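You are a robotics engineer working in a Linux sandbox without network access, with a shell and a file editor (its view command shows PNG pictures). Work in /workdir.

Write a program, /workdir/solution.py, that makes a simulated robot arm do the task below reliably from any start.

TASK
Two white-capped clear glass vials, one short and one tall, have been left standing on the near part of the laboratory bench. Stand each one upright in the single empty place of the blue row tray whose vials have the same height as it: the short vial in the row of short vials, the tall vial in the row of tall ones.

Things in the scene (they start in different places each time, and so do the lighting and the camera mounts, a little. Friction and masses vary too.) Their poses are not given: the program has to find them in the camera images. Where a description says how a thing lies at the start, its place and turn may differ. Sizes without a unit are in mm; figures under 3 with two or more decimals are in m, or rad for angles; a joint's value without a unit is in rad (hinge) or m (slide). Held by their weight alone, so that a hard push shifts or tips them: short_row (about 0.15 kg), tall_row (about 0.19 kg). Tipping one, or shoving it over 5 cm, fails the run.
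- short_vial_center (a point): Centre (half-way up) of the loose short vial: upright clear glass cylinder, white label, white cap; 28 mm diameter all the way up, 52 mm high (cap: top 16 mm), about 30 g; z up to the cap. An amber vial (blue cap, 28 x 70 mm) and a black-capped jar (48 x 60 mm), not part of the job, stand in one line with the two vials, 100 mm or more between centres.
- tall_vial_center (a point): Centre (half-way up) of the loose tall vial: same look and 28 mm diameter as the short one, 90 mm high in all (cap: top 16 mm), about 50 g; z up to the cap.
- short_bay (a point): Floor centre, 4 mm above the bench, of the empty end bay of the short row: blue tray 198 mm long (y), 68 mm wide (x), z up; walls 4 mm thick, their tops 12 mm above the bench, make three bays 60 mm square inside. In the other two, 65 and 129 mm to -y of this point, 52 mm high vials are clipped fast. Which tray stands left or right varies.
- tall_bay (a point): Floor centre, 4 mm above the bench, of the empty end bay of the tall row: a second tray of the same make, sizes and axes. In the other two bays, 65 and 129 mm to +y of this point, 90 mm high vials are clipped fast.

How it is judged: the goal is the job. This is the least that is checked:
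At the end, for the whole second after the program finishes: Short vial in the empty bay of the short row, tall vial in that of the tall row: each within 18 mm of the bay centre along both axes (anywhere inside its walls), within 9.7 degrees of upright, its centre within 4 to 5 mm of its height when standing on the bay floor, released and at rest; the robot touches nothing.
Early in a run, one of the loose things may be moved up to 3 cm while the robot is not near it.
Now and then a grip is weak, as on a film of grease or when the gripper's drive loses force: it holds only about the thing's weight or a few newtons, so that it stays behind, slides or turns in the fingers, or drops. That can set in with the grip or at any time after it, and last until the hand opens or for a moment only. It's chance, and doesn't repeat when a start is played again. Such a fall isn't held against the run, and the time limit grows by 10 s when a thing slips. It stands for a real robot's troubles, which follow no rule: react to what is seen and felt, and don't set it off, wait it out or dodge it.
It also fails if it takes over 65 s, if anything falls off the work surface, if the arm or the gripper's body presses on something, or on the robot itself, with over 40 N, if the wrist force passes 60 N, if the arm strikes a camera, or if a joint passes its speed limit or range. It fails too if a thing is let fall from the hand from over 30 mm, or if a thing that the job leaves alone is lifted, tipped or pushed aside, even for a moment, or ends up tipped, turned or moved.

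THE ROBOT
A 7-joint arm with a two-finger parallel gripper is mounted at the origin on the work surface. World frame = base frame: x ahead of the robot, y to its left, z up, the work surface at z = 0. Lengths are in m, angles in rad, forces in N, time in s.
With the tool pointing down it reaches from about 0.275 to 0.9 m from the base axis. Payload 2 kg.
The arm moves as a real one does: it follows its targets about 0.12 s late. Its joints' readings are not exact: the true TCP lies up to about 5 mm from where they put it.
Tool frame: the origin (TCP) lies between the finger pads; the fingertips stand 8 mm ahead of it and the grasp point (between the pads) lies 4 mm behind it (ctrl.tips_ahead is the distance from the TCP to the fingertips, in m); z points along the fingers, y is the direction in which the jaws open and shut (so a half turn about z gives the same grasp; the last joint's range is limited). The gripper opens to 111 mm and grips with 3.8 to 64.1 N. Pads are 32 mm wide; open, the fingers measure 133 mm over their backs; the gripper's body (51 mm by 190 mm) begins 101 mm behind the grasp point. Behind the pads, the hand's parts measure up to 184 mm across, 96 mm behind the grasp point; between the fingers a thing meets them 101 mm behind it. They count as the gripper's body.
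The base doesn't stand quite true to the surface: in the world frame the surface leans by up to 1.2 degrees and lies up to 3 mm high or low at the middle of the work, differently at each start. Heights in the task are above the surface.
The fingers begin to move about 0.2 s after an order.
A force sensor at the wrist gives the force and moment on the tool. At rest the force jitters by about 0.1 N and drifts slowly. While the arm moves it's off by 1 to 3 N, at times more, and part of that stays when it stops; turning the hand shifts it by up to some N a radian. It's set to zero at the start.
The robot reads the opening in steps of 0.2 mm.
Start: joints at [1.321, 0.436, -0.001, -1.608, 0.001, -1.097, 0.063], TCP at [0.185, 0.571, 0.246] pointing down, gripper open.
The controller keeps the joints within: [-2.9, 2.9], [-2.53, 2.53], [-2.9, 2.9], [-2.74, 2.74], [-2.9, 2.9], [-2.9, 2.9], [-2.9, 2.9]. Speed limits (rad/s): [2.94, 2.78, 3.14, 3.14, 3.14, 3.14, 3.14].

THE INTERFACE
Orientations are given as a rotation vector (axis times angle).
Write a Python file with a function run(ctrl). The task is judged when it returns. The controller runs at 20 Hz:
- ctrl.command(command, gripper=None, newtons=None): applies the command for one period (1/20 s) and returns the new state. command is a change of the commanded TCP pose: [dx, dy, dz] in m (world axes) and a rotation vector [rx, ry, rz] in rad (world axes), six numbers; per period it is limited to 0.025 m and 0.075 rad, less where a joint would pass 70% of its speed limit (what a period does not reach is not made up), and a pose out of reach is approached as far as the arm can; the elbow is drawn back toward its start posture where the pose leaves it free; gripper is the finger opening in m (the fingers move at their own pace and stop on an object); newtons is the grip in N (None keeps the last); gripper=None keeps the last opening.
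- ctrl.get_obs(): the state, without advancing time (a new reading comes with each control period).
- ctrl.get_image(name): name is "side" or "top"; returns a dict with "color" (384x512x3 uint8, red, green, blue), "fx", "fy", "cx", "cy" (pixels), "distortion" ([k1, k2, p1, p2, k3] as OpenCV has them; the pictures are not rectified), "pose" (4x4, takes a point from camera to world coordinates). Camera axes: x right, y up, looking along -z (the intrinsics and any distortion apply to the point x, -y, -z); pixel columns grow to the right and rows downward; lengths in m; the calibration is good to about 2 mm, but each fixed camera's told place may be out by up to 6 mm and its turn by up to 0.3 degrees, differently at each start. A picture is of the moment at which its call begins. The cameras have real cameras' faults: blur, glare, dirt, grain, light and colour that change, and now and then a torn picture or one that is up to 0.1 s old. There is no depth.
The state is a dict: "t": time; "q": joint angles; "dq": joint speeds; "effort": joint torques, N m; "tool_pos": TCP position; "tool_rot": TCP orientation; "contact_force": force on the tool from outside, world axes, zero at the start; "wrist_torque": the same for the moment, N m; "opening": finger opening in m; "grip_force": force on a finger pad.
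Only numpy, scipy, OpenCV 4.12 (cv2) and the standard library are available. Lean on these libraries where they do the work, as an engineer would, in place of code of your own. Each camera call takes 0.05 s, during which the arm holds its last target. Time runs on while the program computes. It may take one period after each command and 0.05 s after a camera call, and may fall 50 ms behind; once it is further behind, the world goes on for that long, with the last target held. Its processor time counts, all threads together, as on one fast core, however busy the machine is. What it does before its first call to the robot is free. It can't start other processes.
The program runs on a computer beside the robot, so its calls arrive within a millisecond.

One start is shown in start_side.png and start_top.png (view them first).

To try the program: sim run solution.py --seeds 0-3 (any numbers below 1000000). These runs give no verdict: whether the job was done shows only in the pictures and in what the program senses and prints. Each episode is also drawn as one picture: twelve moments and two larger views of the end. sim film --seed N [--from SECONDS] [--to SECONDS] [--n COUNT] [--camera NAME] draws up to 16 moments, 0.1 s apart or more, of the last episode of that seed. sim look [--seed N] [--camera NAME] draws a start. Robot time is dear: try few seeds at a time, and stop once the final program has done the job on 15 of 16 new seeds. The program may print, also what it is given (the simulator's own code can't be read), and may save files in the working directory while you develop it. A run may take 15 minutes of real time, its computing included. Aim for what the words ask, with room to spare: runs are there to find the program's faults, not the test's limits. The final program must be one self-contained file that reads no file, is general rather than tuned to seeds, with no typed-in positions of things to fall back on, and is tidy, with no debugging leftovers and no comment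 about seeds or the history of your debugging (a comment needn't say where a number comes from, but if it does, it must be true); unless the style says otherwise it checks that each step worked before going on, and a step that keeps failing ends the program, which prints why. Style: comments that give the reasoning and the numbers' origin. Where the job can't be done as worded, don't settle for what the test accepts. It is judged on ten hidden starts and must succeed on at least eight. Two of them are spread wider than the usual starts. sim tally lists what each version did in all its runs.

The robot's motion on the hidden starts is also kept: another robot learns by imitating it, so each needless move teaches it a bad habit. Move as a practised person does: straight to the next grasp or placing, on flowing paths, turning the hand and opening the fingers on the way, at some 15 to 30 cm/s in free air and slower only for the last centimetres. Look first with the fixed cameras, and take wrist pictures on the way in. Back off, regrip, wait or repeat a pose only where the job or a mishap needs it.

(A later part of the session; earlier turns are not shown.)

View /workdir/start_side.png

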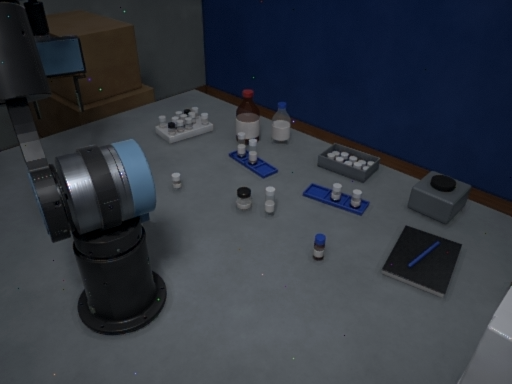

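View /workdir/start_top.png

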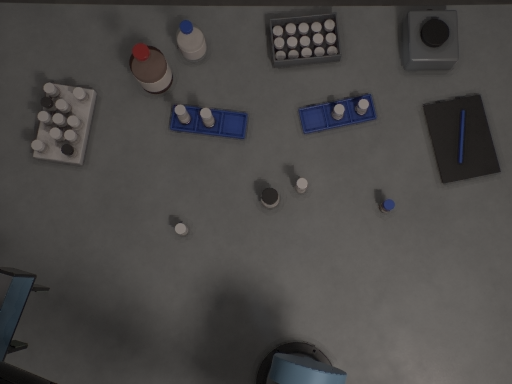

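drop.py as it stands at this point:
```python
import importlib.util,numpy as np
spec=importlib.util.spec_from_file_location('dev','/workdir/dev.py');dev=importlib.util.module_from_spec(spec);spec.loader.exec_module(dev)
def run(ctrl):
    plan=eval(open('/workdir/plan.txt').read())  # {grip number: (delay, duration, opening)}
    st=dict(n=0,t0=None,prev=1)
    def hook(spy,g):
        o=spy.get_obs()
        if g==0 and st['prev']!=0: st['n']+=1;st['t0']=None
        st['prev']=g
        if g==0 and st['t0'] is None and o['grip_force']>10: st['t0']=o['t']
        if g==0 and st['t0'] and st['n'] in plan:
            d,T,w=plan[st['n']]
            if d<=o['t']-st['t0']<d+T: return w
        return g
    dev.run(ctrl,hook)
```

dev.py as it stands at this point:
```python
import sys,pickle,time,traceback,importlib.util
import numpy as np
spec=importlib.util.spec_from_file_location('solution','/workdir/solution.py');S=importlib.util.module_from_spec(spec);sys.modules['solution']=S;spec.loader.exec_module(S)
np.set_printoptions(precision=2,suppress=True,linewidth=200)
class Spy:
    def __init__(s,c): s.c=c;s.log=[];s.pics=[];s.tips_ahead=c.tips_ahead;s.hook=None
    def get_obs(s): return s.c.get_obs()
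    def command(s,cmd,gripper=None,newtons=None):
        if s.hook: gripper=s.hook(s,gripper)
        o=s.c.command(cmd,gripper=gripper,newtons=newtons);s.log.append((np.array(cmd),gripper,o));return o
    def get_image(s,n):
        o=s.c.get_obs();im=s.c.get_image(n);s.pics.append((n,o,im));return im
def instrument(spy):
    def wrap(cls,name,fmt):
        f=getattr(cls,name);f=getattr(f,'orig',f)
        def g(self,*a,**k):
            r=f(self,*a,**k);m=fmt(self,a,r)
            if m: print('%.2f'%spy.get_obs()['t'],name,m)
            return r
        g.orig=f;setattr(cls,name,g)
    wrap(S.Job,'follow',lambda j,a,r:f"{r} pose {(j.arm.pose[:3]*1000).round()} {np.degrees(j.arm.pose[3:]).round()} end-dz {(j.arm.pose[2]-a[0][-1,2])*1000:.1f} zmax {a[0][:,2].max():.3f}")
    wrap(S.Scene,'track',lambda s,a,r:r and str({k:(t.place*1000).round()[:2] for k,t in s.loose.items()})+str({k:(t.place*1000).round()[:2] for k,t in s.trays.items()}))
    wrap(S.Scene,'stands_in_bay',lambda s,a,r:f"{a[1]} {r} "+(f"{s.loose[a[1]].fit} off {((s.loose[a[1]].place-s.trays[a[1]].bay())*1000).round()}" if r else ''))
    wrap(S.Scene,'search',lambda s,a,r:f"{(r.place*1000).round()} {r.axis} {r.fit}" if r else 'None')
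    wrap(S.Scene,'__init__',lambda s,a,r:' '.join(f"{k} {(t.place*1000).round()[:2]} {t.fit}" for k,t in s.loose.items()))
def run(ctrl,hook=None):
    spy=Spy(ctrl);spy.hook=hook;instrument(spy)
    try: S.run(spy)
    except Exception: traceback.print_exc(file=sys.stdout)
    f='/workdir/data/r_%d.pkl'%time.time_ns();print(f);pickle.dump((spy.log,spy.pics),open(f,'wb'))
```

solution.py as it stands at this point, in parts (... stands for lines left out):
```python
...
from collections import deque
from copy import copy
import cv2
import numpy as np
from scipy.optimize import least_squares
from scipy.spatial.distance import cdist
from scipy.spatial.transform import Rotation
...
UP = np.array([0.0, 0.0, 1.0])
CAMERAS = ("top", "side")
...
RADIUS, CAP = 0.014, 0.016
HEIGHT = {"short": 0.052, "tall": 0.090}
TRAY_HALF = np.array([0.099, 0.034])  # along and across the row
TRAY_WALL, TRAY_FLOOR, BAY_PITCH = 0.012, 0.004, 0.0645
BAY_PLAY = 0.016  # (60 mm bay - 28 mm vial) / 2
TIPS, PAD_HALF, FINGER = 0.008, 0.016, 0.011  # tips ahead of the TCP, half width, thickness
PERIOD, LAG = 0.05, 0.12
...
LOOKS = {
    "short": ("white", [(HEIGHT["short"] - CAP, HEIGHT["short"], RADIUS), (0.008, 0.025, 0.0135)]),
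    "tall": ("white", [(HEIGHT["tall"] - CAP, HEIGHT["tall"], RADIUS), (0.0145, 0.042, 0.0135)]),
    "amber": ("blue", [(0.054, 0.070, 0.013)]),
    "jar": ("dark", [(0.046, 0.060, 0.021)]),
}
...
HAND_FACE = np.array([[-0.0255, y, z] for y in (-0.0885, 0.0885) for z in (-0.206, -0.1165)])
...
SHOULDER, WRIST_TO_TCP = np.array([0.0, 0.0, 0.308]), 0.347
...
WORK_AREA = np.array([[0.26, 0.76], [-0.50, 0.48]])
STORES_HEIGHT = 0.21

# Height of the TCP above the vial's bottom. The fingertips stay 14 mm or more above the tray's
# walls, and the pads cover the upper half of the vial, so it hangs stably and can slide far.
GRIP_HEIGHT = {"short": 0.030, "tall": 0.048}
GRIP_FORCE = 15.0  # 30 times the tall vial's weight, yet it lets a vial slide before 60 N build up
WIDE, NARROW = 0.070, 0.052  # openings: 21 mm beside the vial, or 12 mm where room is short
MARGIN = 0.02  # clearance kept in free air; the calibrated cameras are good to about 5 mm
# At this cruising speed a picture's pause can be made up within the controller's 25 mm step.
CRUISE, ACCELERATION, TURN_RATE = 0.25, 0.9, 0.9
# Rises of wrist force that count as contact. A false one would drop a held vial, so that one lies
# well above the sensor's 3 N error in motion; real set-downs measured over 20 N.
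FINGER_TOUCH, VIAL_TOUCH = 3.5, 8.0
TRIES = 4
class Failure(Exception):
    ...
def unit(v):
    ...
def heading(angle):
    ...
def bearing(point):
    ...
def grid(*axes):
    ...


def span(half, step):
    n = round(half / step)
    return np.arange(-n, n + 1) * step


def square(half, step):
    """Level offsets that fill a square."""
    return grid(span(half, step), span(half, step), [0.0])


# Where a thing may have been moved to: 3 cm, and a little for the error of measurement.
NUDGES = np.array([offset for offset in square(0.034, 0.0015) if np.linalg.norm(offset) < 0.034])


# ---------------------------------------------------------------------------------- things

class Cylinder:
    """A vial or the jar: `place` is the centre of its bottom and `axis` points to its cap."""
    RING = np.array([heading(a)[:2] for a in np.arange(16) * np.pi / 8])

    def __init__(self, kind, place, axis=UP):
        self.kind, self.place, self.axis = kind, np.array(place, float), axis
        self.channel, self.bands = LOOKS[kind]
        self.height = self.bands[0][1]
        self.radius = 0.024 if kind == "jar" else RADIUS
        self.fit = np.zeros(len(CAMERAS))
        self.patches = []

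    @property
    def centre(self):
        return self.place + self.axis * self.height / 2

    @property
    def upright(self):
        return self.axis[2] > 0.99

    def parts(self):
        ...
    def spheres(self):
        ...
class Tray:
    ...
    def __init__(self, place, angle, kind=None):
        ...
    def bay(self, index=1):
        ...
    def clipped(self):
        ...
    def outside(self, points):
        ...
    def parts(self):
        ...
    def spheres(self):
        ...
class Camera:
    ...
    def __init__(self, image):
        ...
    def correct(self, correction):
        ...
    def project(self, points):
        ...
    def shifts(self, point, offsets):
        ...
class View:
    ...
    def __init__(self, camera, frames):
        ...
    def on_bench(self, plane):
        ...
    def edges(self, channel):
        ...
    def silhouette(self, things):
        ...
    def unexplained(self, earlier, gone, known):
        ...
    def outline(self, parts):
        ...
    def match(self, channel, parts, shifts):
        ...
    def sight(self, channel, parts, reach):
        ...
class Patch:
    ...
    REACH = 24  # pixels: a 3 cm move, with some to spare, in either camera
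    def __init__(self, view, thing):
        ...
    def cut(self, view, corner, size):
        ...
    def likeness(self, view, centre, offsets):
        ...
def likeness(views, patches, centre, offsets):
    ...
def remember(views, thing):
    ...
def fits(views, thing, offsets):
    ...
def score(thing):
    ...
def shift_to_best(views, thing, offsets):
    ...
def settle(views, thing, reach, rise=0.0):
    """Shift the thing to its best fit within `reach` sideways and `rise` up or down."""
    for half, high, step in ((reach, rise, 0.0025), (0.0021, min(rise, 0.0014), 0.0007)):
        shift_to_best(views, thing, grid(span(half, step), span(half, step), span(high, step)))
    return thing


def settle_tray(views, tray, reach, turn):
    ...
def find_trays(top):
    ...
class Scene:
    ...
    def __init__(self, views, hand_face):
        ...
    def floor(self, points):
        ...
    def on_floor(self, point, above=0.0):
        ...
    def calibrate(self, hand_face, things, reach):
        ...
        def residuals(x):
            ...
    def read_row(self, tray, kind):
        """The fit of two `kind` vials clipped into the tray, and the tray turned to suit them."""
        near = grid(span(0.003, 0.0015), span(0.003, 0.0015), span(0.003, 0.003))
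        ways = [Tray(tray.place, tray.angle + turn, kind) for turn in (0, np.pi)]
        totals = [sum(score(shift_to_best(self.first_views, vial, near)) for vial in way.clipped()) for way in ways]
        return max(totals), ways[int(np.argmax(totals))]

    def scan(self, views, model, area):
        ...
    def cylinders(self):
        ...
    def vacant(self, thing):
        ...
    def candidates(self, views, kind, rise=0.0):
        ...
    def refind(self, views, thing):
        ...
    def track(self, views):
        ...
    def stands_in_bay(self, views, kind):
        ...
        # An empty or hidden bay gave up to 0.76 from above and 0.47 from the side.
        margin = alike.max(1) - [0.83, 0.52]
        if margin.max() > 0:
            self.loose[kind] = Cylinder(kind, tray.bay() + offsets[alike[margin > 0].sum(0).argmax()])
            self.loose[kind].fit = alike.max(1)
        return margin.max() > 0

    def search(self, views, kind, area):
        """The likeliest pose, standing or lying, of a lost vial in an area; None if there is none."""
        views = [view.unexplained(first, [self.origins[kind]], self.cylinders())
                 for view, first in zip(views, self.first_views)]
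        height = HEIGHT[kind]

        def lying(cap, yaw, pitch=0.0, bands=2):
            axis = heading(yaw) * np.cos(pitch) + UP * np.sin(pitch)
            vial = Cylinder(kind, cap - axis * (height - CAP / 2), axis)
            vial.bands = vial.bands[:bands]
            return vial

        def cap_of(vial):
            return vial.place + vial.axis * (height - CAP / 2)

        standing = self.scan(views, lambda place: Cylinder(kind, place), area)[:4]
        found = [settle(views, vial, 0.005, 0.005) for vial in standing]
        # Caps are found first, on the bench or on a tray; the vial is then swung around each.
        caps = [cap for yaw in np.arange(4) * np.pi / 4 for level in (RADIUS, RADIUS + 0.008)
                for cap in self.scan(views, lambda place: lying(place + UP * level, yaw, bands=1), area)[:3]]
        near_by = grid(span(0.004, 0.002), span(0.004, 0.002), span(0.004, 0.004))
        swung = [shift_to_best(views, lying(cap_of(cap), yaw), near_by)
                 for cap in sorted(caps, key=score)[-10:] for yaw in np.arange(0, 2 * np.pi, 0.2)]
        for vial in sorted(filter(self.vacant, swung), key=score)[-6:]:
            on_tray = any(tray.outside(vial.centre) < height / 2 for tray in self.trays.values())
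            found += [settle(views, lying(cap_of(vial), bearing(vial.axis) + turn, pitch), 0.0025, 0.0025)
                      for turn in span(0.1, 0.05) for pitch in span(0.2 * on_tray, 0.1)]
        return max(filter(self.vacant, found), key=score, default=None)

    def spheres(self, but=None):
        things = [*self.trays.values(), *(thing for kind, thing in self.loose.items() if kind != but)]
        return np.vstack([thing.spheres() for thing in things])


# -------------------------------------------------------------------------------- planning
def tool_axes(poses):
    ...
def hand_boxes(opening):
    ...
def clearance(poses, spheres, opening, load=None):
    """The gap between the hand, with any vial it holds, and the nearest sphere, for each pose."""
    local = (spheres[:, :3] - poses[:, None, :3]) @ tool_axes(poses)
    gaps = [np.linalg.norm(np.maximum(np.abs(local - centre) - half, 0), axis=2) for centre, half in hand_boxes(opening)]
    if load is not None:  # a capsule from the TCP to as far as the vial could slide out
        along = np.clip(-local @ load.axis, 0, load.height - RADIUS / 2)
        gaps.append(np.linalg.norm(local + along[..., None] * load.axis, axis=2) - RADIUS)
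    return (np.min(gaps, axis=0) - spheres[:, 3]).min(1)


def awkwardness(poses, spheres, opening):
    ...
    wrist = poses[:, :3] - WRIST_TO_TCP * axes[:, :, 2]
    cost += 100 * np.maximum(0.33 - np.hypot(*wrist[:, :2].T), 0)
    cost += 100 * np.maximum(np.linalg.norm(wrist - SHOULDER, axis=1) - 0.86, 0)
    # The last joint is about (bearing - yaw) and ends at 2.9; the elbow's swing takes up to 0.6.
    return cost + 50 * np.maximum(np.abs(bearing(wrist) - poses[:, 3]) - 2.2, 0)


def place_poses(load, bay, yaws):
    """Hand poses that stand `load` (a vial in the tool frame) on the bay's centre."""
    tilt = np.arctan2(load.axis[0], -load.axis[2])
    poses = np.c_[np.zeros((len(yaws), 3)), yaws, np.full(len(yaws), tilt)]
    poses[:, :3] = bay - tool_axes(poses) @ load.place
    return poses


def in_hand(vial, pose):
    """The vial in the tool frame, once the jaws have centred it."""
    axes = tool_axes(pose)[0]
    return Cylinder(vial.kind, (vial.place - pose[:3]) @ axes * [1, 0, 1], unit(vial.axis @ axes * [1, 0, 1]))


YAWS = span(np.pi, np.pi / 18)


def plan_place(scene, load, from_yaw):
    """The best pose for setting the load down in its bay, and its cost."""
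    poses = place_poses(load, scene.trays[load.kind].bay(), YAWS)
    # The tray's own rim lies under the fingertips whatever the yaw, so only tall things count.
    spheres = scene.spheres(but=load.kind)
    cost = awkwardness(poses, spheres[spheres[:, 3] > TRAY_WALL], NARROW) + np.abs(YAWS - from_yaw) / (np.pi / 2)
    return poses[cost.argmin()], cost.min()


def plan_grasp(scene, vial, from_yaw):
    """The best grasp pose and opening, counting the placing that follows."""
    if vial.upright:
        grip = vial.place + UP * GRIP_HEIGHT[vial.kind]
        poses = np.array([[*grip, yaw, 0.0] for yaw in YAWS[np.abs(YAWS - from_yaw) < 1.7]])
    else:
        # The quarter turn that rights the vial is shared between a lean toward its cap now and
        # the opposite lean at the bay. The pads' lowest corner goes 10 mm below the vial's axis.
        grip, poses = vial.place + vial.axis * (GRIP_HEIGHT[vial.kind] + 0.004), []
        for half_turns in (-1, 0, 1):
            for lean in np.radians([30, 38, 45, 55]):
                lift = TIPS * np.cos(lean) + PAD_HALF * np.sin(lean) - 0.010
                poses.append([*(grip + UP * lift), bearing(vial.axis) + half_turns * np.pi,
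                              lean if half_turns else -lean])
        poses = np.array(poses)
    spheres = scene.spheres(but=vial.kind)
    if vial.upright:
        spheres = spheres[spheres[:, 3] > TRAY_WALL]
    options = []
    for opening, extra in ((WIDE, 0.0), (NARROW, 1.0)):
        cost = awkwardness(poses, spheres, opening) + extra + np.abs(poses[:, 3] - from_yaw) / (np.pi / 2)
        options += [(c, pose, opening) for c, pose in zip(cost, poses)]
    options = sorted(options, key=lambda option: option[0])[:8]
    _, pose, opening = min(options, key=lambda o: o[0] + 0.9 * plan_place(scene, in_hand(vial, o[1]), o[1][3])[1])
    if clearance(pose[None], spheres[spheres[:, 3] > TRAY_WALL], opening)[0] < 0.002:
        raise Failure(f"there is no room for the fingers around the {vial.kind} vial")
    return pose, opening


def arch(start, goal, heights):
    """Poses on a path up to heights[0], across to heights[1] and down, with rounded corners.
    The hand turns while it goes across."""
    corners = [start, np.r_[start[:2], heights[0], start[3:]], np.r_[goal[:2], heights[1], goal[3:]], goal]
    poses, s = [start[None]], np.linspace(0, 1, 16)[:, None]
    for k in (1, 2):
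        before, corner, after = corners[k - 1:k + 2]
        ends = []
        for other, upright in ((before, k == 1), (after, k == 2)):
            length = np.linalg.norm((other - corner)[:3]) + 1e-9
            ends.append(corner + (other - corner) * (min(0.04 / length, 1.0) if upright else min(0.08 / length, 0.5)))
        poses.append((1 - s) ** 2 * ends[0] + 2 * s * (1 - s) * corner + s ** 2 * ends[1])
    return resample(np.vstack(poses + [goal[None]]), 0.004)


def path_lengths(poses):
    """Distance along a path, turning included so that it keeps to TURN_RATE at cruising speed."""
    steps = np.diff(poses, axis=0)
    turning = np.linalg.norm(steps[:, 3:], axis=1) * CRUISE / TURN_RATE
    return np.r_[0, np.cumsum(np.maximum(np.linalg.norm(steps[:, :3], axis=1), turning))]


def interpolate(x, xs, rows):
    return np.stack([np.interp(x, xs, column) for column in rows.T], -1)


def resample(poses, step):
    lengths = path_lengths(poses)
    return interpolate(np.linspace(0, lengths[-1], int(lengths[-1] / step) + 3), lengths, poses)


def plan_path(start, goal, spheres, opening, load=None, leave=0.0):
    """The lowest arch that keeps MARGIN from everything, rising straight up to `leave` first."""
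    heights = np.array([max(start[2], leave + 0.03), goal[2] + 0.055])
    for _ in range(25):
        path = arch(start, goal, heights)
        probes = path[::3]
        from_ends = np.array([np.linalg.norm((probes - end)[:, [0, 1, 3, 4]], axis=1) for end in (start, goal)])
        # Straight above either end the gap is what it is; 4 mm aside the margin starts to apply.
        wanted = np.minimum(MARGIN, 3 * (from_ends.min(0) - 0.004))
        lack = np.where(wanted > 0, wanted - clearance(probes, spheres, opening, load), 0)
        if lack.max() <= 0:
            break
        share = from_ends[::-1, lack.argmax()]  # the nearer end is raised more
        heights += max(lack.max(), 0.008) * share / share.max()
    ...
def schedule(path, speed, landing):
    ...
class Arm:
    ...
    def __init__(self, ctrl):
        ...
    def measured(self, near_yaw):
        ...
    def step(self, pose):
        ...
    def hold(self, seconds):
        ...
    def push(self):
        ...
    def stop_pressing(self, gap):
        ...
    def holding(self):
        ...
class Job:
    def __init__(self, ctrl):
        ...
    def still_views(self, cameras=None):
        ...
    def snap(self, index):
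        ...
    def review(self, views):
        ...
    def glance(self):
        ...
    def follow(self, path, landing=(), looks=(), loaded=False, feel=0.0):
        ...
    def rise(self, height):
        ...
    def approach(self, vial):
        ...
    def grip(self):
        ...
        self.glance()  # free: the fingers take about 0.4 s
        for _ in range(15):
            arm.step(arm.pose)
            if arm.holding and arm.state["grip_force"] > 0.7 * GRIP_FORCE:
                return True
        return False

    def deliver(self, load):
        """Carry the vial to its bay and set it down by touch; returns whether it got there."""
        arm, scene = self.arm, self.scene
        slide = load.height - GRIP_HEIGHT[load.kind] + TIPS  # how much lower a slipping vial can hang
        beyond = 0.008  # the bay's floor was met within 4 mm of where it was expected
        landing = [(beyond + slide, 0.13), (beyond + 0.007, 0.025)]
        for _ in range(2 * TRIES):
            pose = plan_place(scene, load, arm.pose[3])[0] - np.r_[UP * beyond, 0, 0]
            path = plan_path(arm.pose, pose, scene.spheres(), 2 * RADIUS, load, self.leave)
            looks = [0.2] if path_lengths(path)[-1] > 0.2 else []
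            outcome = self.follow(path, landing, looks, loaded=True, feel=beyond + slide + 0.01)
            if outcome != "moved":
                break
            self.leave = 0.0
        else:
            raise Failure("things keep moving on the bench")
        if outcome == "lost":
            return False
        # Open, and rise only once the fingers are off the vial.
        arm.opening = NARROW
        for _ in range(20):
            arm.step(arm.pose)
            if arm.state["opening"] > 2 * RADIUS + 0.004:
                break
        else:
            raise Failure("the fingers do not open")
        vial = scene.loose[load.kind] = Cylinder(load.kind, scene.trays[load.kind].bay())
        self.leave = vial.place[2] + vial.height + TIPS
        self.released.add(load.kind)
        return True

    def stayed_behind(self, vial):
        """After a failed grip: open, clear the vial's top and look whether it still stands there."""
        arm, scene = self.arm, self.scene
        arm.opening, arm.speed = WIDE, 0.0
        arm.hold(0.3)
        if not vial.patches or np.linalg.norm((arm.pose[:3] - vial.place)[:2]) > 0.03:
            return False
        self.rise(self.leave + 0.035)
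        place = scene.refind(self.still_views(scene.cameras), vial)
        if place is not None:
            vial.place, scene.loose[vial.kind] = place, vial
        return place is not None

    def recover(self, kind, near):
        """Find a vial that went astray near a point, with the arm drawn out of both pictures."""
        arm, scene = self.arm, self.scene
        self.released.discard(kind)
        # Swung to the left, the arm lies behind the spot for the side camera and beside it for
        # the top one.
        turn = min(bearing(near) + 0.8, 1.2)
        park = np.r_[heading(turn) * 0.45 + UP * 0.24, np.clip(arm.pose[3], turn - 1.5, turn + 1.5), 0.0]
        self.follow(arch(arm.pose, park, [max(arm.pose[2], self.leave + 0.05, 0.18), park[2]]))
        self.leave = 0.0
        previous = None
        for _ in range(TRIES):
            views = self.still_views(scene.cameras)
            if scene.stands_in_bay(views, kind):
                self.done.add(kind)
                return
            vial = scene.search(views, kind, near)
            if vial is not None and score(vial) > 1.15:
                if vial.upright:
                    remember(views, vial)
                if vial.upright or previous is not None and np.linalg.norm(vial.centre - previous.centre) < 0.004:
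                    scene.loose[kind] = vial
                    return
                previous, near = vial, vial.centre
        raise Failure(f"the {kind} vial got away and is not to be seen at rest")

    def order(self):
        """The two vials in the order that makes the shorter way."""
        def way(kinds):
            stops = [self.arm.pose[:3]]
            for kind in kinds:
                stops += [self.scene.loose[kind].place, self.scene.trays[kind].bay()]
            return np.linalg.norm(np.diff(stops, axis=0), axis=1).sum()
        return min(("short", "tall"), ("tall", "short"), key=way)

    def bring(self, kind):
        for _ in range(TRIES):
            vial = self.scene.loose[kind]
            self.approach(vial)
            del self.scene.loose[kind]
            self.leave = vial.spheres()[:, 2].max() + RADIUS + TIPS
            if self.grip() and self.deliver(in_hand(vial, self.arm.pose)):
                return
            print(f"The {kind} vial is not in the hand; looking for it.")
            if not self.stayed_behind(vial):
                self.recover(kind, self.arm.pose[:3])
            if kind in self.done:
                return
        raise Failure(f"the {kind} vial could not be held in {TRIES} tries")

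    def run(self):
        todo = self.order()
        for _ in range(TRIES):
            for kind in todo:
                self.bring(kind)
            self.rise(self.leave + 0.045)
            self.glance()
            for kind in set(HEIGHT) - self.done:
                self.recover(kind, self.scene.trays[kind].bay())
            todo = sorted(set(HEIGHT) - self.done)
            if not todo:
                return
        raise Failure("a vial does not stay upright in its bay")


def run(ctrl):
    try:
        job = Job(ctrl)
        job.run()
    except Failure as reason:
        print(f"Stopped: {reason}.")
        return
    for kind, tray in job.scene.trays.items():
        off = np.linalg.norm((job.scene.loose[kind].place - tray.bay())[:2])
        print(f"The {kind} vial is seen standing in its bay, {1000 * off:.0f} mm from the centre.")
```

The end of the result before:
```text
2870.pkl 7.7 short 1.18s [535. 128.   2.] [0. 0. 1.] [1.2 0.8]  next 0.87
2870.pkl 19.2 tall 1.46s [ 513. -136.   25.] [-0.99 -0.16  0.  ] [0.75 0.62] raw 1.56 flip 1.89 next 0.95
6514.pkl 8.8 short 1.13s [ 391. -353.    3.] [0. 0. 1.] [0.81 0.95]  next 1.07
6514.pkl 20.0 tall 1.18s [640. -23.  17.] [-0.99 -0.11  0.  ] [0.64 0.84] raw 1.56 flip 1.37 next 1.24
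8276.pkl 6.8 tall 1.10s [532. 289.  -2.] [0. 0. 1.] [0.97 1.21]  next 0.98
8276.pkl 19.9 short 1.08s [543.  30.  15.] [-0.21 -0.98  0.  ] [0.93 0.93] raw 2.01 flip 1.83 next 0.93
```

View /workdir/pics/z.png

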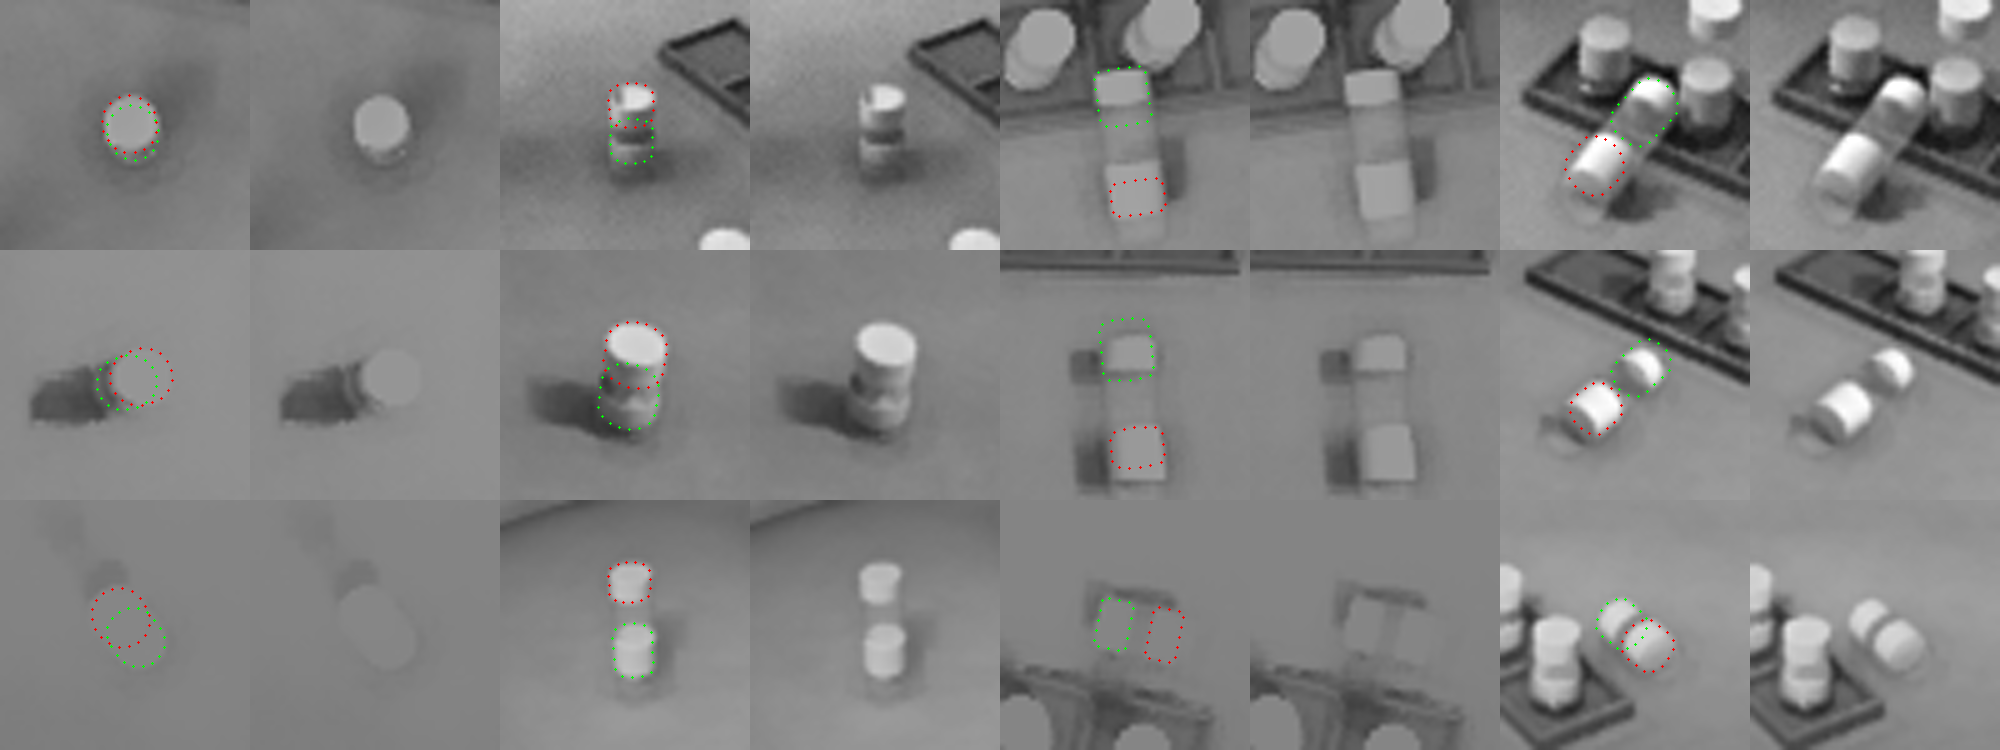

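```bash
cd /workdir; python3 - <<'E'
s=open('solution.py').read()
def rep(a,b):
    global s
    assert s.count(a)==1,a
    s=s.replace(a,b)
def cut(a,b,new):
    global s
    i=s.index(a);j=s.index(b,i);s=s[:i]+new+s[j:]
cut("        height = HEIGHT[kind]\n","    def spheres(self, but",'''        (_, top, _), (bottom, _, _) = LOOKS[kind][1]
        middle = (bottom + top) / 2  # of the white parts: the point about which a vial can be flipped

        def lying(point, yaw, pitch=0.0, along=middle, bands=2):
            axis = heading(yaw) * np.cos(pitch) + UP * np.sin(pitch)
            vial = Cylinder(kind, point - axis * along, axis)
            vial.bands = vial.bands[:bands]
            return vial

        def refined(vial, flip):
            for turns, pitches, offsets in ((span(0.16, 0.08), span(0.2, 0.2), box(0.008, 0.008, 0.002)),
                                            (span(0.05, 0.025), span(0.1, 0.05), box(0.002, 0.002, 0.001))):
                point, yaw, pitch = vial.place + vial.axis * middle, bearing(vial.axis), np.arcsin(vial.axis[2])
                if all(tray.outside(point) > middle for tray in self.trays.values()):
                    pitch, pitches = 0.0, [0.0]  # only a tray can prop one end up
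                vial = max((shift_to_best(views, lying(point, yaw + flip + turn, pitch + tip), offsets)
                            for turn in turns for tip in pitches), key=score)
                flip = 0.0
            return vial

        found = [settle(views, vial, 0.005, 0.005)
                 for vial in self.scan(views, lambda place: Cylinder(kind, place), area)[:4]]
        # Cap-like blobs are found first, at a height between the bench's and a tray's. A vial is
        # swung around each, and the best are refined both ways round, as label and cap look alike.
        cap = top - CAP / 2
        blobs = [blob for yaw in np.arange(4) * np.pi / 4 for blob in
                 self.scan(views, lambda place: lying(place + UP * (RADIUS + 0.003), yaw, 0, cap, 1), area)[:4]]
        swung = [max((shift_to_best(views, lying(blob.place + blob.axis * cap, yaw, 0, cap), box(0.005, 0.005, 0.0025))
                      for yaw in np.arange(0, 2 * np.pi, 0.25)), key=score) for blob in sorted(blobs, key=score)[-8:]]
        found += [refined(vial, flip) for vial in sorted(swung, key=score)[-2:] for flip in (0.0, np.pi)]
        return max(filter(self.vacant, found), key=score, default=None)

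''')
cut("def square(half, step):","# Where a thing may",'''def box(half, high, step):
    """Offsets that fill a box: `half` to each side and `high` up and down."""
    return grid(span(half, step), span(half, step), span(high, step))


def square(half, step):
    return box(half, 0.0, step)


''')
rep("grid(span(half, step), span(half, step), span(high, step)))\n    return thing","box(half, high, step))\n    return thing")
rep("near = grid(span(0.003, 0.0015), span(0.003, 0.0015), span(0.003, 0.003))","near = box(0.003, 0.003, 0.0015)")
rep('''    if load is not None:  # a capsule from the TCP to as far as the vial could slide out
        along = np.clip(-local @ load.axis, 0, load.height - RADIUS / 2)
''','''    if load is not None:  # a capsule from the vial's cap to as far as its bottom could slide out
        along = np.clip(-local @ load.axis, -load.place @ load.axis - load.height + RADIUS, load.height - RADIUS / 2)
''')
cut("def place_poses(","def arch(",'''def in_hand(vial, pose):
    """The vial in the tool frame, once the jaws have centred it."""
    axes = tool_axes(pose)[0]
    return Cylinder(vial.kind, (vial.place - pose[:3]) @ axes * [1, 0, 1], unit(vial.axis @ axes * [1, 0, 1]))


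def standing_tilt(load):
    """The hand's tilt at which the vial in it stands upright."""
    return np.arctan2(load.axis[0], -load.axis[2])


def can_stand(load):
    return abs(standing_tilt(load)) < MAX_TILT


def turn_cost(yaws, from_yaw):
    return np.abs(yaws - from_yaw) / (np.pi / 2)


def tall_only(spheres):
    """Without the trays' walls, which the fingers stay above when a vial is upright."""
    return spheres[spheres[:, 3] > TRAY_WALL / 2]


def plan_standing(scene, load, from_yaw):
    """The best pose for standing the load on the centre of its bay, and its cost."""
    poses = grid([0], [0], [0], YAWS, [standing_tilt(load)])
    poses[:, :3] = scene.trays[load.kind].bay() - tool_axes(poses) @ load.place
    cost = awkwardness(poses, tall_only(scene.spheres(but=load.kind)), NARROW) + turn_cost(YAWS, from_yaw)
    return poses[cost.argmin()], cost.min()


def plan_laying(scene, load, start):
    """The best pose for laying the load on open bench, where a leaning hand can take it again."""
    side = np.sign(load.axis[0])
    (x, y), spheres = WORK_AREA.mean(1), scene.spheres()
    spots = grid(x + span(0.12, 0.04), y + span(0.24, 0.04), [0.0])
    room = (cdist(spots[:, :2], spheres[:, :2]) - spheres[:, 3]).min(1)
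    spots = spots[room >= min(0.08, room.max())]
    spots = spots[np.argsort(np.linalg.norm(spots - start[:3], axis=1))[:12]]
    poses = np.array([[*scene.on_floor(spot, RADIUS), yaw, standing_tilt(load) - side * np.pi / 2]
                      for spot in spots for yaw in YAWS[::2]])
    poses[:, :3] -= tool_axes(poses) @ load.centre
    regrasps = np.c_[poses[:, :4], np.full(len(poses), -side * np.pi / 4)]
    cost = (awkwardness(poses, spheres, NARROW) + awkwardness(regrasps, spheres, WIDE)
            + turn_cost(poses[:, 3], start[3]) + 5 * np.linalg.norm(poses[:, :3] - start[:3], axis=1))
    return poses[cost.argmin()]


def lying_grasps(vial):
    """The quarter turn that rights a lying vial is shared between a lean toward its cap at the
    grasp and the opposite lean at the bay. The pads' lowest corner goes 10 mm below its axis."""
    poses = []
    for along in {GRIP_HEIGHT[vial.kind] + 0.004, GRIP_HEIGHT["short"] + 0.004}:
        for half_turns in (-1, 0, 1):
            for lean in np.radians([-30, -15, 0, 15, 30, 38, 45]):
                lift = TIPS * np.cos(lean) + PAD_HALF * abs(np.sin(lean)) - 0.010
                poses.append([*(vial.place + vial.axis * along + UP * lift),
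                              bearing(vial.axis) + half_turns * np.pi, lean if half_turns else -lean])
    return np.array(poses)


def plan_grasp(scene, vial, from_yaw):
    """The best grasp pose and opening, counting the placing that follows."""
    spheres = scene.spheres(but=vial.kind)
    if vial.upright:
        poses = np.array([[*(vial.place + UP * GRIP_HEIGHT[vial.kind]), yaw, 0.0] for yaw in YAWS])
        spheres = tall_only(spheres)
    else:
        poses = lying_grasps(vial)
    # A grasp that can't stand the vial up means laying it down elsewhere first: a last resort.
    loads = [in_hand(vial, pose) for pose in poses]
    base = turn_cost(poses[:, 3], from_yaw) + [0 if can_stand(load) else 15 for load in loads]
    options = sorted((cost, k, opening) for opening, extra in ((WIDE, 0), (NARROW, 1), (TIGHT, 6))
                     for k, cost in enumerate(base + extra + awkwardness(poses, spheres, opening)))

    def with_placing(option):
        cost, k, _ = option
        return cost + (0.9 * plan_standing(scene, loads[k], poses[k, 3])[1] if can_stand(loads[k]) else 0)

    _, k, opening = min(options[:8], key=with_placing)
    if clearance(poses[[k]], tall_only(spheres), opening)[0] < 0.002:
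        raise Failure(f"there is no room for the fingers around the {vial.kind} vial")
    return poses[k], opening


''')
rep("WIDE, NARROW = 0.070, 0.052  # openings: 21 mm beside the vial, or 12 mm where room is short","WIDE, NARROW, TIGHT = 0.070, 0.052, 0.042  # openings: 21 mm beside the vial, or 12 or 7 if need be\nYAWS = np.radians(np.arange(-180, 181, 10))\nMAX_TILT = np.radians(65)  # beyond this the gripper's body would come within 50 mm of the bench")
cut("    def deliver(self","    def order(self",'''    def deliver(self, load):
        """Carry the vial to its bay, or to open bench if the hand can't right it, and set it down
        by touch; returns whether it got there."""
        arm, scene = self.arm, self.scene
        slide = load.height - GRIP_HEIGHT[load.kind] + TIPS  # how much lower a slipping vial can hang
        beyond = 0.009 if can_stand(load) else 0.004  # a bay's floor was within 5 mm of the expected
        landing = [(beyond + slide, 0.13), (beyond + 0.007, 0.025)]
        for _ in range(2 * TRIES):
            pose = plan_standing(scene, load, arm.pose[3])[0] if can_stand(load) else plan_laying(scene, load, arm.pose)
            path = plan_path(arm.pose, pose - np.r_[UP * beyond, 0, 0], scene.spheres(), 2 * RADIUS, load, self.leave)
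            looks = [0.2] if path_lengths(path)[-1] > 0.2 else []
            outcome = self.follow(path, landing, looks, loaded=True, feel=beyond + slide + 0.01)
            if outcome != "moved":
                break
            self.leave = 0.0
        else:
            raise Failure("things keep moving on the bench")
        if outcome == "lost":
            return False
        self.let_go()
        axes = tool_axes(pose)[0]
        vial = scene.loose[load.kind] = Cylinder(load.kind, pose[:3] + axes @ load.place, axes @ load.axis)
        self.leave = vial.top + TIPS
        if vial.upright:
            self.released.add(load.kind)
        return True

    def let_go(self):
        """Open, and return once the fingers are off the vial."""
        arm = self.arm
        arm.opening = NARROW
        for _ in range(20):
            arm.step(arm.pose)
            if arm.state["opening"] > 2 * RADIUS + 0.004:
                return
        raise Failure("the fingers do not open")

    def still_standing(self, views, vial):
        """Whether the vial stands about where it was gripped; if so, it is back in the scene."""
        place = self.scene.refind(views, vial) if vial.patches else None
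        if place is not None:
            vial.place, self.scene.loose[vial.kind] = place, vial
        return place is not None

    def recover(self, vial):
        """Find a vial that is neither in the hand nor seen in its bay."""
        arm, scene, kind = self.arm, self.scene, vial.kind
        self.released.discard(kind)
        scene.loose.pop(kind, None)
        arm.opening, arm.speed = NARROW, 0.0
        # If it merely stayed behind, the side camera sees it under the raised fingers.
        if vial.patches and np.linalg.norm((arm.pose[:3] - vial.place)[:2]) < 0.08:
            arm.hold(0.2)
            self.rise(self.leave + 0.035)
            if self.still_standing(self.still_views(scene.cameras), vial):
                return
        # Swung to the left, the arm is behind the spot for the side camera and beside it for the top.
        near = arm.pose[:3] if vial.patches or not vial.upright else vial.place
        turn = min(max(bearing(near), bearing(vial.place)) + 0.8, 1.2)
        park = np.r_[heading(turn) * 0.45 + UP * 0.24, np.clip(arm.pose[3], turn - 1.5, turn + 1.5), 0.0]
        self.follow(arch(arm.pose, park, [max(arm.pose[2], 0.18), park[2]]))
        self.leave, area, last = 0.0, np.c_[near[:2] - 0.2, near[:2] + 0.2], None
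        for _ in range(TRIES + 1):
            views = self.still_views(scene.cameras)
            self.review(views)
            if self.still_standing(views, vial):
                return
            found = scene.search(views, kind, area)
            if found is None or score(found) < 1.35:  # vials gave 1.7 or more, clutter up to 1.25
                area, last = WORK_AREA + [-0.06, 0.06], None
            elif found.upright or last is not None and np.linalg.norm(found.centre - last.centre) < 0.005:
                scene.loose[kind] = remember(views, found) if found.upright else found
                if found.upright and scene.in_bay(found):
                    self.done.add(kind)
                return
            else:  # a lying vial may still roll: it must be seen twice in one place
                area, last = np.c_[found.centre[:2] - 0.08, found.centre[:2] + 0.08], found
        raise Failure(f"the {kind} vial got away and is not to be seen at rest")

''')
rep('''    def search(self, views''','''    def in_bay(self, vial):
        tray = self.trays[vial.kind]
        return (np.abs(tray.axes[:2] @ (vial.place - tray.bay())) < BAY_PLAY).all()

    def search(self, views''')
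cut("    def bring(self","def run(ctrl)",'''    def bring(self, kind):
        """Grasp and carry the vial until it has been set down in its bay."""
        for _ in range(TRIES):
            vial = self.scene.loose[kind]
            self.approach(vial)
            del self.scene.loose[kind]
            self.leave = vial.top + TIPS
            if not (self.grip() and self.deliver(in_hand(vial, self.arm.pose))):
                print(f"The {kind} vial is not in the hand; looking for it.")
                self.recover(vial)
            if kind in self.released | self.done:
                return
        raise Failure(f"the {kind} vial is not in its bay after {TRIES} grasps")

    def run(self):
        todo = self.order()
        for _ in range(TRIES):
            for kind in todo:
                self.bring(kind)
            self.rise(self.leave + 0.045)
            self.glance()
            for kind in sorted(set(HEIGHT) - self.done):
                print(f"The {kind} vial does not show in its bay; looking for it.")
                self.recover(self.scene.loose[kind])
            todo = sorted(set(HEIGHT) - self.done)
            if not todo:
                return
        raise Failure("a vial does not stay upright in its bay")


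''')
i=s.index("def run(ctrl)");s=s[:i]+'''def run(ctrl):
    try:
        Job(ctrl).run()
        print("Both vials are seen standing in their bays.")
    except Failure as reason:
        print(f"Stopped: {reason}.")
'''
rep('''    @property
    def upright(self):''','''    @property
    def top(self):
        return max(self.place[2], self.place[2] + self.axis[2] * self.height) + self.radius * np.hypot(*self.axis[:2])

    @property
    def upright(self):''')
open('solution.py','w').write(s)
E
python3 ts.py 9; cat > lay.py <<'E'
# dev experiment: lay the short vial down in known poses, photograph it, take it again
import importlib.util,numpy as np,pickle,time,traceback,sys
spec=importlib.util.spec_from_file_location('dev','/workdir/dev.py');dev=importlib.util.module_from_spec(spec);spec.loader.exec_module(dev);S=dev.S
def run(ctrl):
    spy=dev.Spy(ctrl);dev.instrument(spy);truth=[]
    try:
        j=S.Job(spy);a,sc=j.arm,j.scene;k='short';rng=np.random.default_rng(int(sc.loose[k].place[0]*1e5))
        j.arm.hold(2);j.glance()
        v=sc.loose[k]
        # tilted grasp of the standing vial
        P=np.array([[*(v.place+S.UP*.034),y,t] for y in S.YAWS for t in(-.78,.78)]);p=P[(S.awkwardness(P,sc.spheres(k),.07)+S.turn_cost(P[:,3],1.2)).argmin()]
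        a.opening=.07;j.follow(S.plan_path(a.pose,p,sc.spheres(),.07));del sc.loose[k];j.leave=v.top+.02;j.grip();load=S.in_hand(v,a.pose)
        load.axis=load.axis
        for n in range(4):
            side=np.sign(load.axis[0]);sp=sc.spheres()
            P=np.array([[*sc.on_floor(np.array([rng.uniform(.38,.6),rng.uniform(-.25,.25)]),.014),rng.uniform(-2,2),S.standing_tilt(load)-side*np.pi/2] for _ in range(200)]);P[:,:3]-=S.tool_axes(P)@load.centre
            room=S.cdist(P[:,:2],sp[:,:2]).min(1);p=P[(S.awkwardness(P,sp,.07)+10*(room<.08)).argmin()]
            j.follow(S.plan_path(a.pose,p-[0,0,.004,0,0],sp,.028,load,j.leave),[(.012,.02)],loaded=True,feel=.03);j.let_go()
            R=S.tool_axes(p)[0];v=S.Cylinder(k,p[:3]+R@load.place,R@load.axis);j.leave=.04
            truth.append((spy.get_obs()['t'],v.place,v.axis));print('TRUTH',(v.place*1000).round(),v.axis)
            j.recover(v)
            if spy.get_obs()['t']>44:break
            f=sc.loose[k]
            if f.axis@v.axis<0: print('FLIPPED');f=sc.loose[k]=S.Cylinder(k,f.place+f.axis*.06,-f.axis)
            j.approach(f);del sc.loose[k];j.leave=.04;print('grip',j.grip());load=S.in_hand(f,a.pose)
    except Exception: traceback.print_exc(file=sys.stdout)
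    f='/workdir/data/r_%d.pkl'%time.time_ns();pickle.dump((spy.log,spy.pics),open(f,'wb'));pickle.dump(truth,open(f.replace('r_','t_'),'wb'))
E
sim run lay.py --seeds 3-5 | grep -v -e stands_in -e __init
```

```text
2870.pkl 7.7 short 0.68s [535. 128.   2.] [0. 0. 1.] [1.2 0.8]  next 0.86
2870.pkl 19.2 tall 0.89s [ 411. -153.   13.] [0.98 0.16 0.15] [1.06 0.7 ] raw 1.97 flip 1.59 next 0.95
6514.pkl 8.8 short 0.70s [ 391. -353.    3.] [0. 0. 1.] [0.81 0.95]  next 1.09
6514.pkl 20.0 tall 0.71s [526. -35.  16.] [0.99 0.11 0.  ] [0.85 0.75] raw 1.72 flip 1.37 next 1.49
8276.pkl 6.8 tall 0.78s [532. 289.  -2.] [0. 0. 1.] [0.97 1.21]  next 0.98
8276.pkl 19.9 short 0.69s [543.  30.  15.] [-0.21 -0.98  0.  ] [0.93 0.93] raw 2.01 flip 1.83 next 0.93
seed 3: ran (27.25 s, 1.6 s of it while the program computed)
  peaks (forces smoothed over 0.04 s; joint_speed as a share of its limit): {'wrist_N': 15.86, 'joint_speed': 0.7}
  printed:
    7.10 follow arrived pose [ 545. -318.   34.] [ 70. -45.] end-dz 0.0 zmax 0.246
    10.35 follow touched pose [ 404. -236.   15.] [37. 45.] end-dz 7.4 zmax 0.089
    TRUTH [ 431. -215.   12.] [-0.79 -0.61  0.  ]
    13.05 follow arrived pose [425. 149. 240.] [37.  0.] end-dz 0.0 zmax 0.240
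    13.53 search [ 442. -205.   10.] [-0.77 -0.64  0.  ] [1.11 0.67]
    14.01 search [ 442. -206.    9.] [-0.77 -0.64  0.  ] [1.13 0.66]
    17.71 follow arrived pose [ 416. -227.   16.] [39. 45.] end-dz 0.0 zmax 0.240
    grip True
    20.81 follow touched pose [474. 117.  26.] [81. 45.] end-dz 8.9 zmax 0.118
    TRUTH [479. 150.  14.] [-0.16 -0.99  0.  ]
    23.56 follow arrived pose [203. 402. 240.] [81.  0.] end-dz 0.0 zmax 0.240
    24.06 search [482. 149.  11.] [-0.19 -0.98  0.  ] [1.06 0.46]
    24.54 search [470.  89.  11.] [0.21 0.98 0.  ] [1.05 0.46]
    24.98 search [482. 149.  10.] [-0.16 -0.99  0.  ] [1.05 0.47]
    25.42 search [470.  89.  11.] [0.21 0.98 0.  ] [1.06 0.46]
    25.89 search [483. 149.  10.] [-0.18 -0.98  0.  ] [1.05 0.47]
    Traceback (most recent call last):
      File "/workdir/lay.py", line 21, in run
        j.recover(v)
        ~~~~~~~~~^^^
      File "/workdir/solution.py", line 993, in recover
        raise Failure(f"the {kind} vial got away and is not to be seen at rest")
    solution.Failure: the short vial got away and is not to be seen at rest
seed 4: ran (47.13 s, 2.23 s of it while the program computed)
  peaks (forces smoothed over 0.04 s; joint_speed as a share of its limit): {'wrist_N': 20.48, 'joint_speed': 0.45}
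  printed:
    5.22 follow arrived pose [491. 195.  34.] [140. -45.] end-dz 0.0 zmax 0.246
    10.07 follow touched pose [428. 202.  18.] [-21.  45.] end-dz 8.8 zmax 0.089
    TRUTH [459. 190.  13.] [-0.94  0.35  0.  ]
    12.62 follow arrived pose [163. 419. 240.] [-17.   0.] end-dz 0.0 zmax 0.240
    13.18 search [401. 212.  16.] [ 0.93 -0.38  0.  ] [1.1  0.84]
    13.64 search [401. 212.  16.] [ 0.92 -0.38  0.  ] [1.09 0.84]
    FLIPPED
    17.19 follow arrived pose [425. 203.  23.] [-22.  45.] end-dz 0.0 zmax 0.240
    grip True
    19.64 follow touched pose [401.  51.  24.] [-49.  45.] end-dz 7.9 zmax 0.131
    TRUTH [423.  25.  13.] [-0.65  0.76 -0.  ]
    22.14 follow arrived pose [270. 360. 240.] [-33.   0.] end-dz 0.0 zmax 0.240
    22.74 search [381.  69.  17.] [ 0.69 -0.72  0.  ] [1.11 0.82]
    23.19 search [381.  69.  17.] [ 0.69 -0.72  0.  ] [1.11 0.82]
    FLIPPED
    26.74 follow arrived pose [399.  50.  22.] [-46.  30.] end-dz 0.0 zmax 0.240
    grip True
    29.29 follow touched pose [442. 207.  22.] [-21.  30.] end-dz 7.6 zmax 0.133
    TRUTH [473. 195.  14.] [-0.93  0.36  0.  ]
    31.84 follow arrived pose [163. 419. 240.] [-17.   0.] end-dz 0.0 zmax 0.240
    32.42 search [475. 195.  15.] [-0.96  0.28  0.  ] [1.02 0.98]
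    32.88 search [418. 215.  15.] [ 0.92 -0.38  0.  ] [1.05 0.95]
    33.37 search [418. 214.  14.] [ 0.93 -0.38  0.  ] [1.04 0.95]
    FLIPPED
    36.97 follow arrived pose [442. 205.  21.] [-22.  45.] end-dz 0.0 zmax 0.240
    grip True
    38.72 follow touched pose [387. 241.  22.] [-33.  45.] end-dz 6.3 zmax 0.071
    TRUTH [415. 223.  13.] [-0.84  0.55  0.  ]
    41.02 follow arrived pose [163. 419. 240.] [-17.   0.] end-dz 0.0 zmax 0.240
    41.54 search [414. 222.  18.] [-0.87  0.49  0.  ] [1.05 0.89]
    42.02 search [415. 222.  17.] [-0.87  0.49  0.  ] [1.04 0.89]
    45.42 follow arrived pose [385. 238.  24.] [-29.  45.] end-dz 0.0 zmax 0.240
    grip True
seed 5: ran (47.01 s, 2.06 s of it while the program computed)
  peaks (forces smoothed over 0.04 s; joint_speed as a share of its limit): {'wrist_N': 29.26, 'joint_speed': 0.53}
  printed:
    5.01 follow arrived pose [446. 247.  36.] [ 80. -45.] end-dz 0.0 zmax 0.246
    5.16 track {'amber': array([ 450., -272.]), 'jar': array([495., -58.]), 'tall': array([411., 163.])}{'short': array([ 680., -228.]), 'tall': array([545., 204.])}
    8.91 follow touched pose [ 571. -189.   11.] [39. 45.] end-dz 3.1 zmax 0.119
    TRUTH [ 597. -167.   12.] [-0.78 -0.63  0.  ]
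    11.91 follow arrived pose [389. 226. 240.] [39.  0.] end-dz 0.0 zmax 0.240
    12.43 search [ 548. -200.   16.] [0.75 0.66 0.  ] [0.95 0.77]
    12.92 search [ 549. -199.   15.] [0.75 0.66 0.  ] [0.95 0.77]
    FLIPPED
    16.87 follow arrived pose [ 568. -181.   20.] [42. 30.] end-dz 0.0 zmax 0.240
    grip True
    18.57 follow touched pose [ 554. -215.   20.] [45. 30.] end-dz 7.2 zmax 0.069
    TRUTH [ 578. -190.   12.] [-0.7  -0.71  0.  ]
    21.52 follow arrived pose [399. 208. 240.] [45.  0.] end-dz 0.0 zmax 0.240
    22.06 search [ 530. -222.   16.] [0.83 0.55 0.  ] [0.95 0.96]
    22.55 search [ 530. -223.   16.] [0.82 0.57 0.  ] [0.95 0.98]
    FLIPPED
    26.50 follow arrived pose [ 551. -208.   21.] [35. 30.] end-dz 0.0 zmax 0.240
    grip True
    28.45 follow touched pose [ 527. -166.   20.] [65. 30.] end-dz 7.5 zmax 0.069
    TRUTH [ 542. -135.   12.] [-0.42 -0.91  0.  ]
    31.30 follow arrived pose [382. 237. 240.] [65.  0.] end-dz 0.0 zmax 0.240
    31.82 search [ 511. -180.   17.] [0.54 0.84 0.  ] [0.9  1.02]
    32.34 search [ 511. -181.   18.] [0.54 0.84 0.  ] [0.91 1.03]
    FLIPPED
    36.19 follow arrived pose [ 525. -159.   23.] [57. 30.] end-dz 0.0 zmax 0.240
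    grip True
    37.59 follow touched pose [ 513. -184.   23.] [65. 30.] end-dz 9.8 zmax 0.069
    TRUTH [ 527. -153.   12.] [-0.42 -0.91  0.  ]
    40.44 follow arrived pose [391. 223. 240.] [65.  0.] end-dz 0.0 zmax 0.240
    40.98 search [ 494. -200.   18.] [0.56 0.83 0.  ] [0.97 1.01]
    41.46 search [ 494. -199.   19.] [0.57 0.82 0.  ] [0.96 1.01]
    FLIPPED
    45.31 follow arrived pose [ 509. -177.   24.] [56. 30.] end-dz 0.0 zmax 0.240
    grip True
seed 3 drawn, picture: /workdir/pics/film_33_3.png
seed 4 drawn, picture: /workdir/pics/film_33_4.png
seed 5 drawn, picture: /workdir/pics/film_33_5.png
3 run
```

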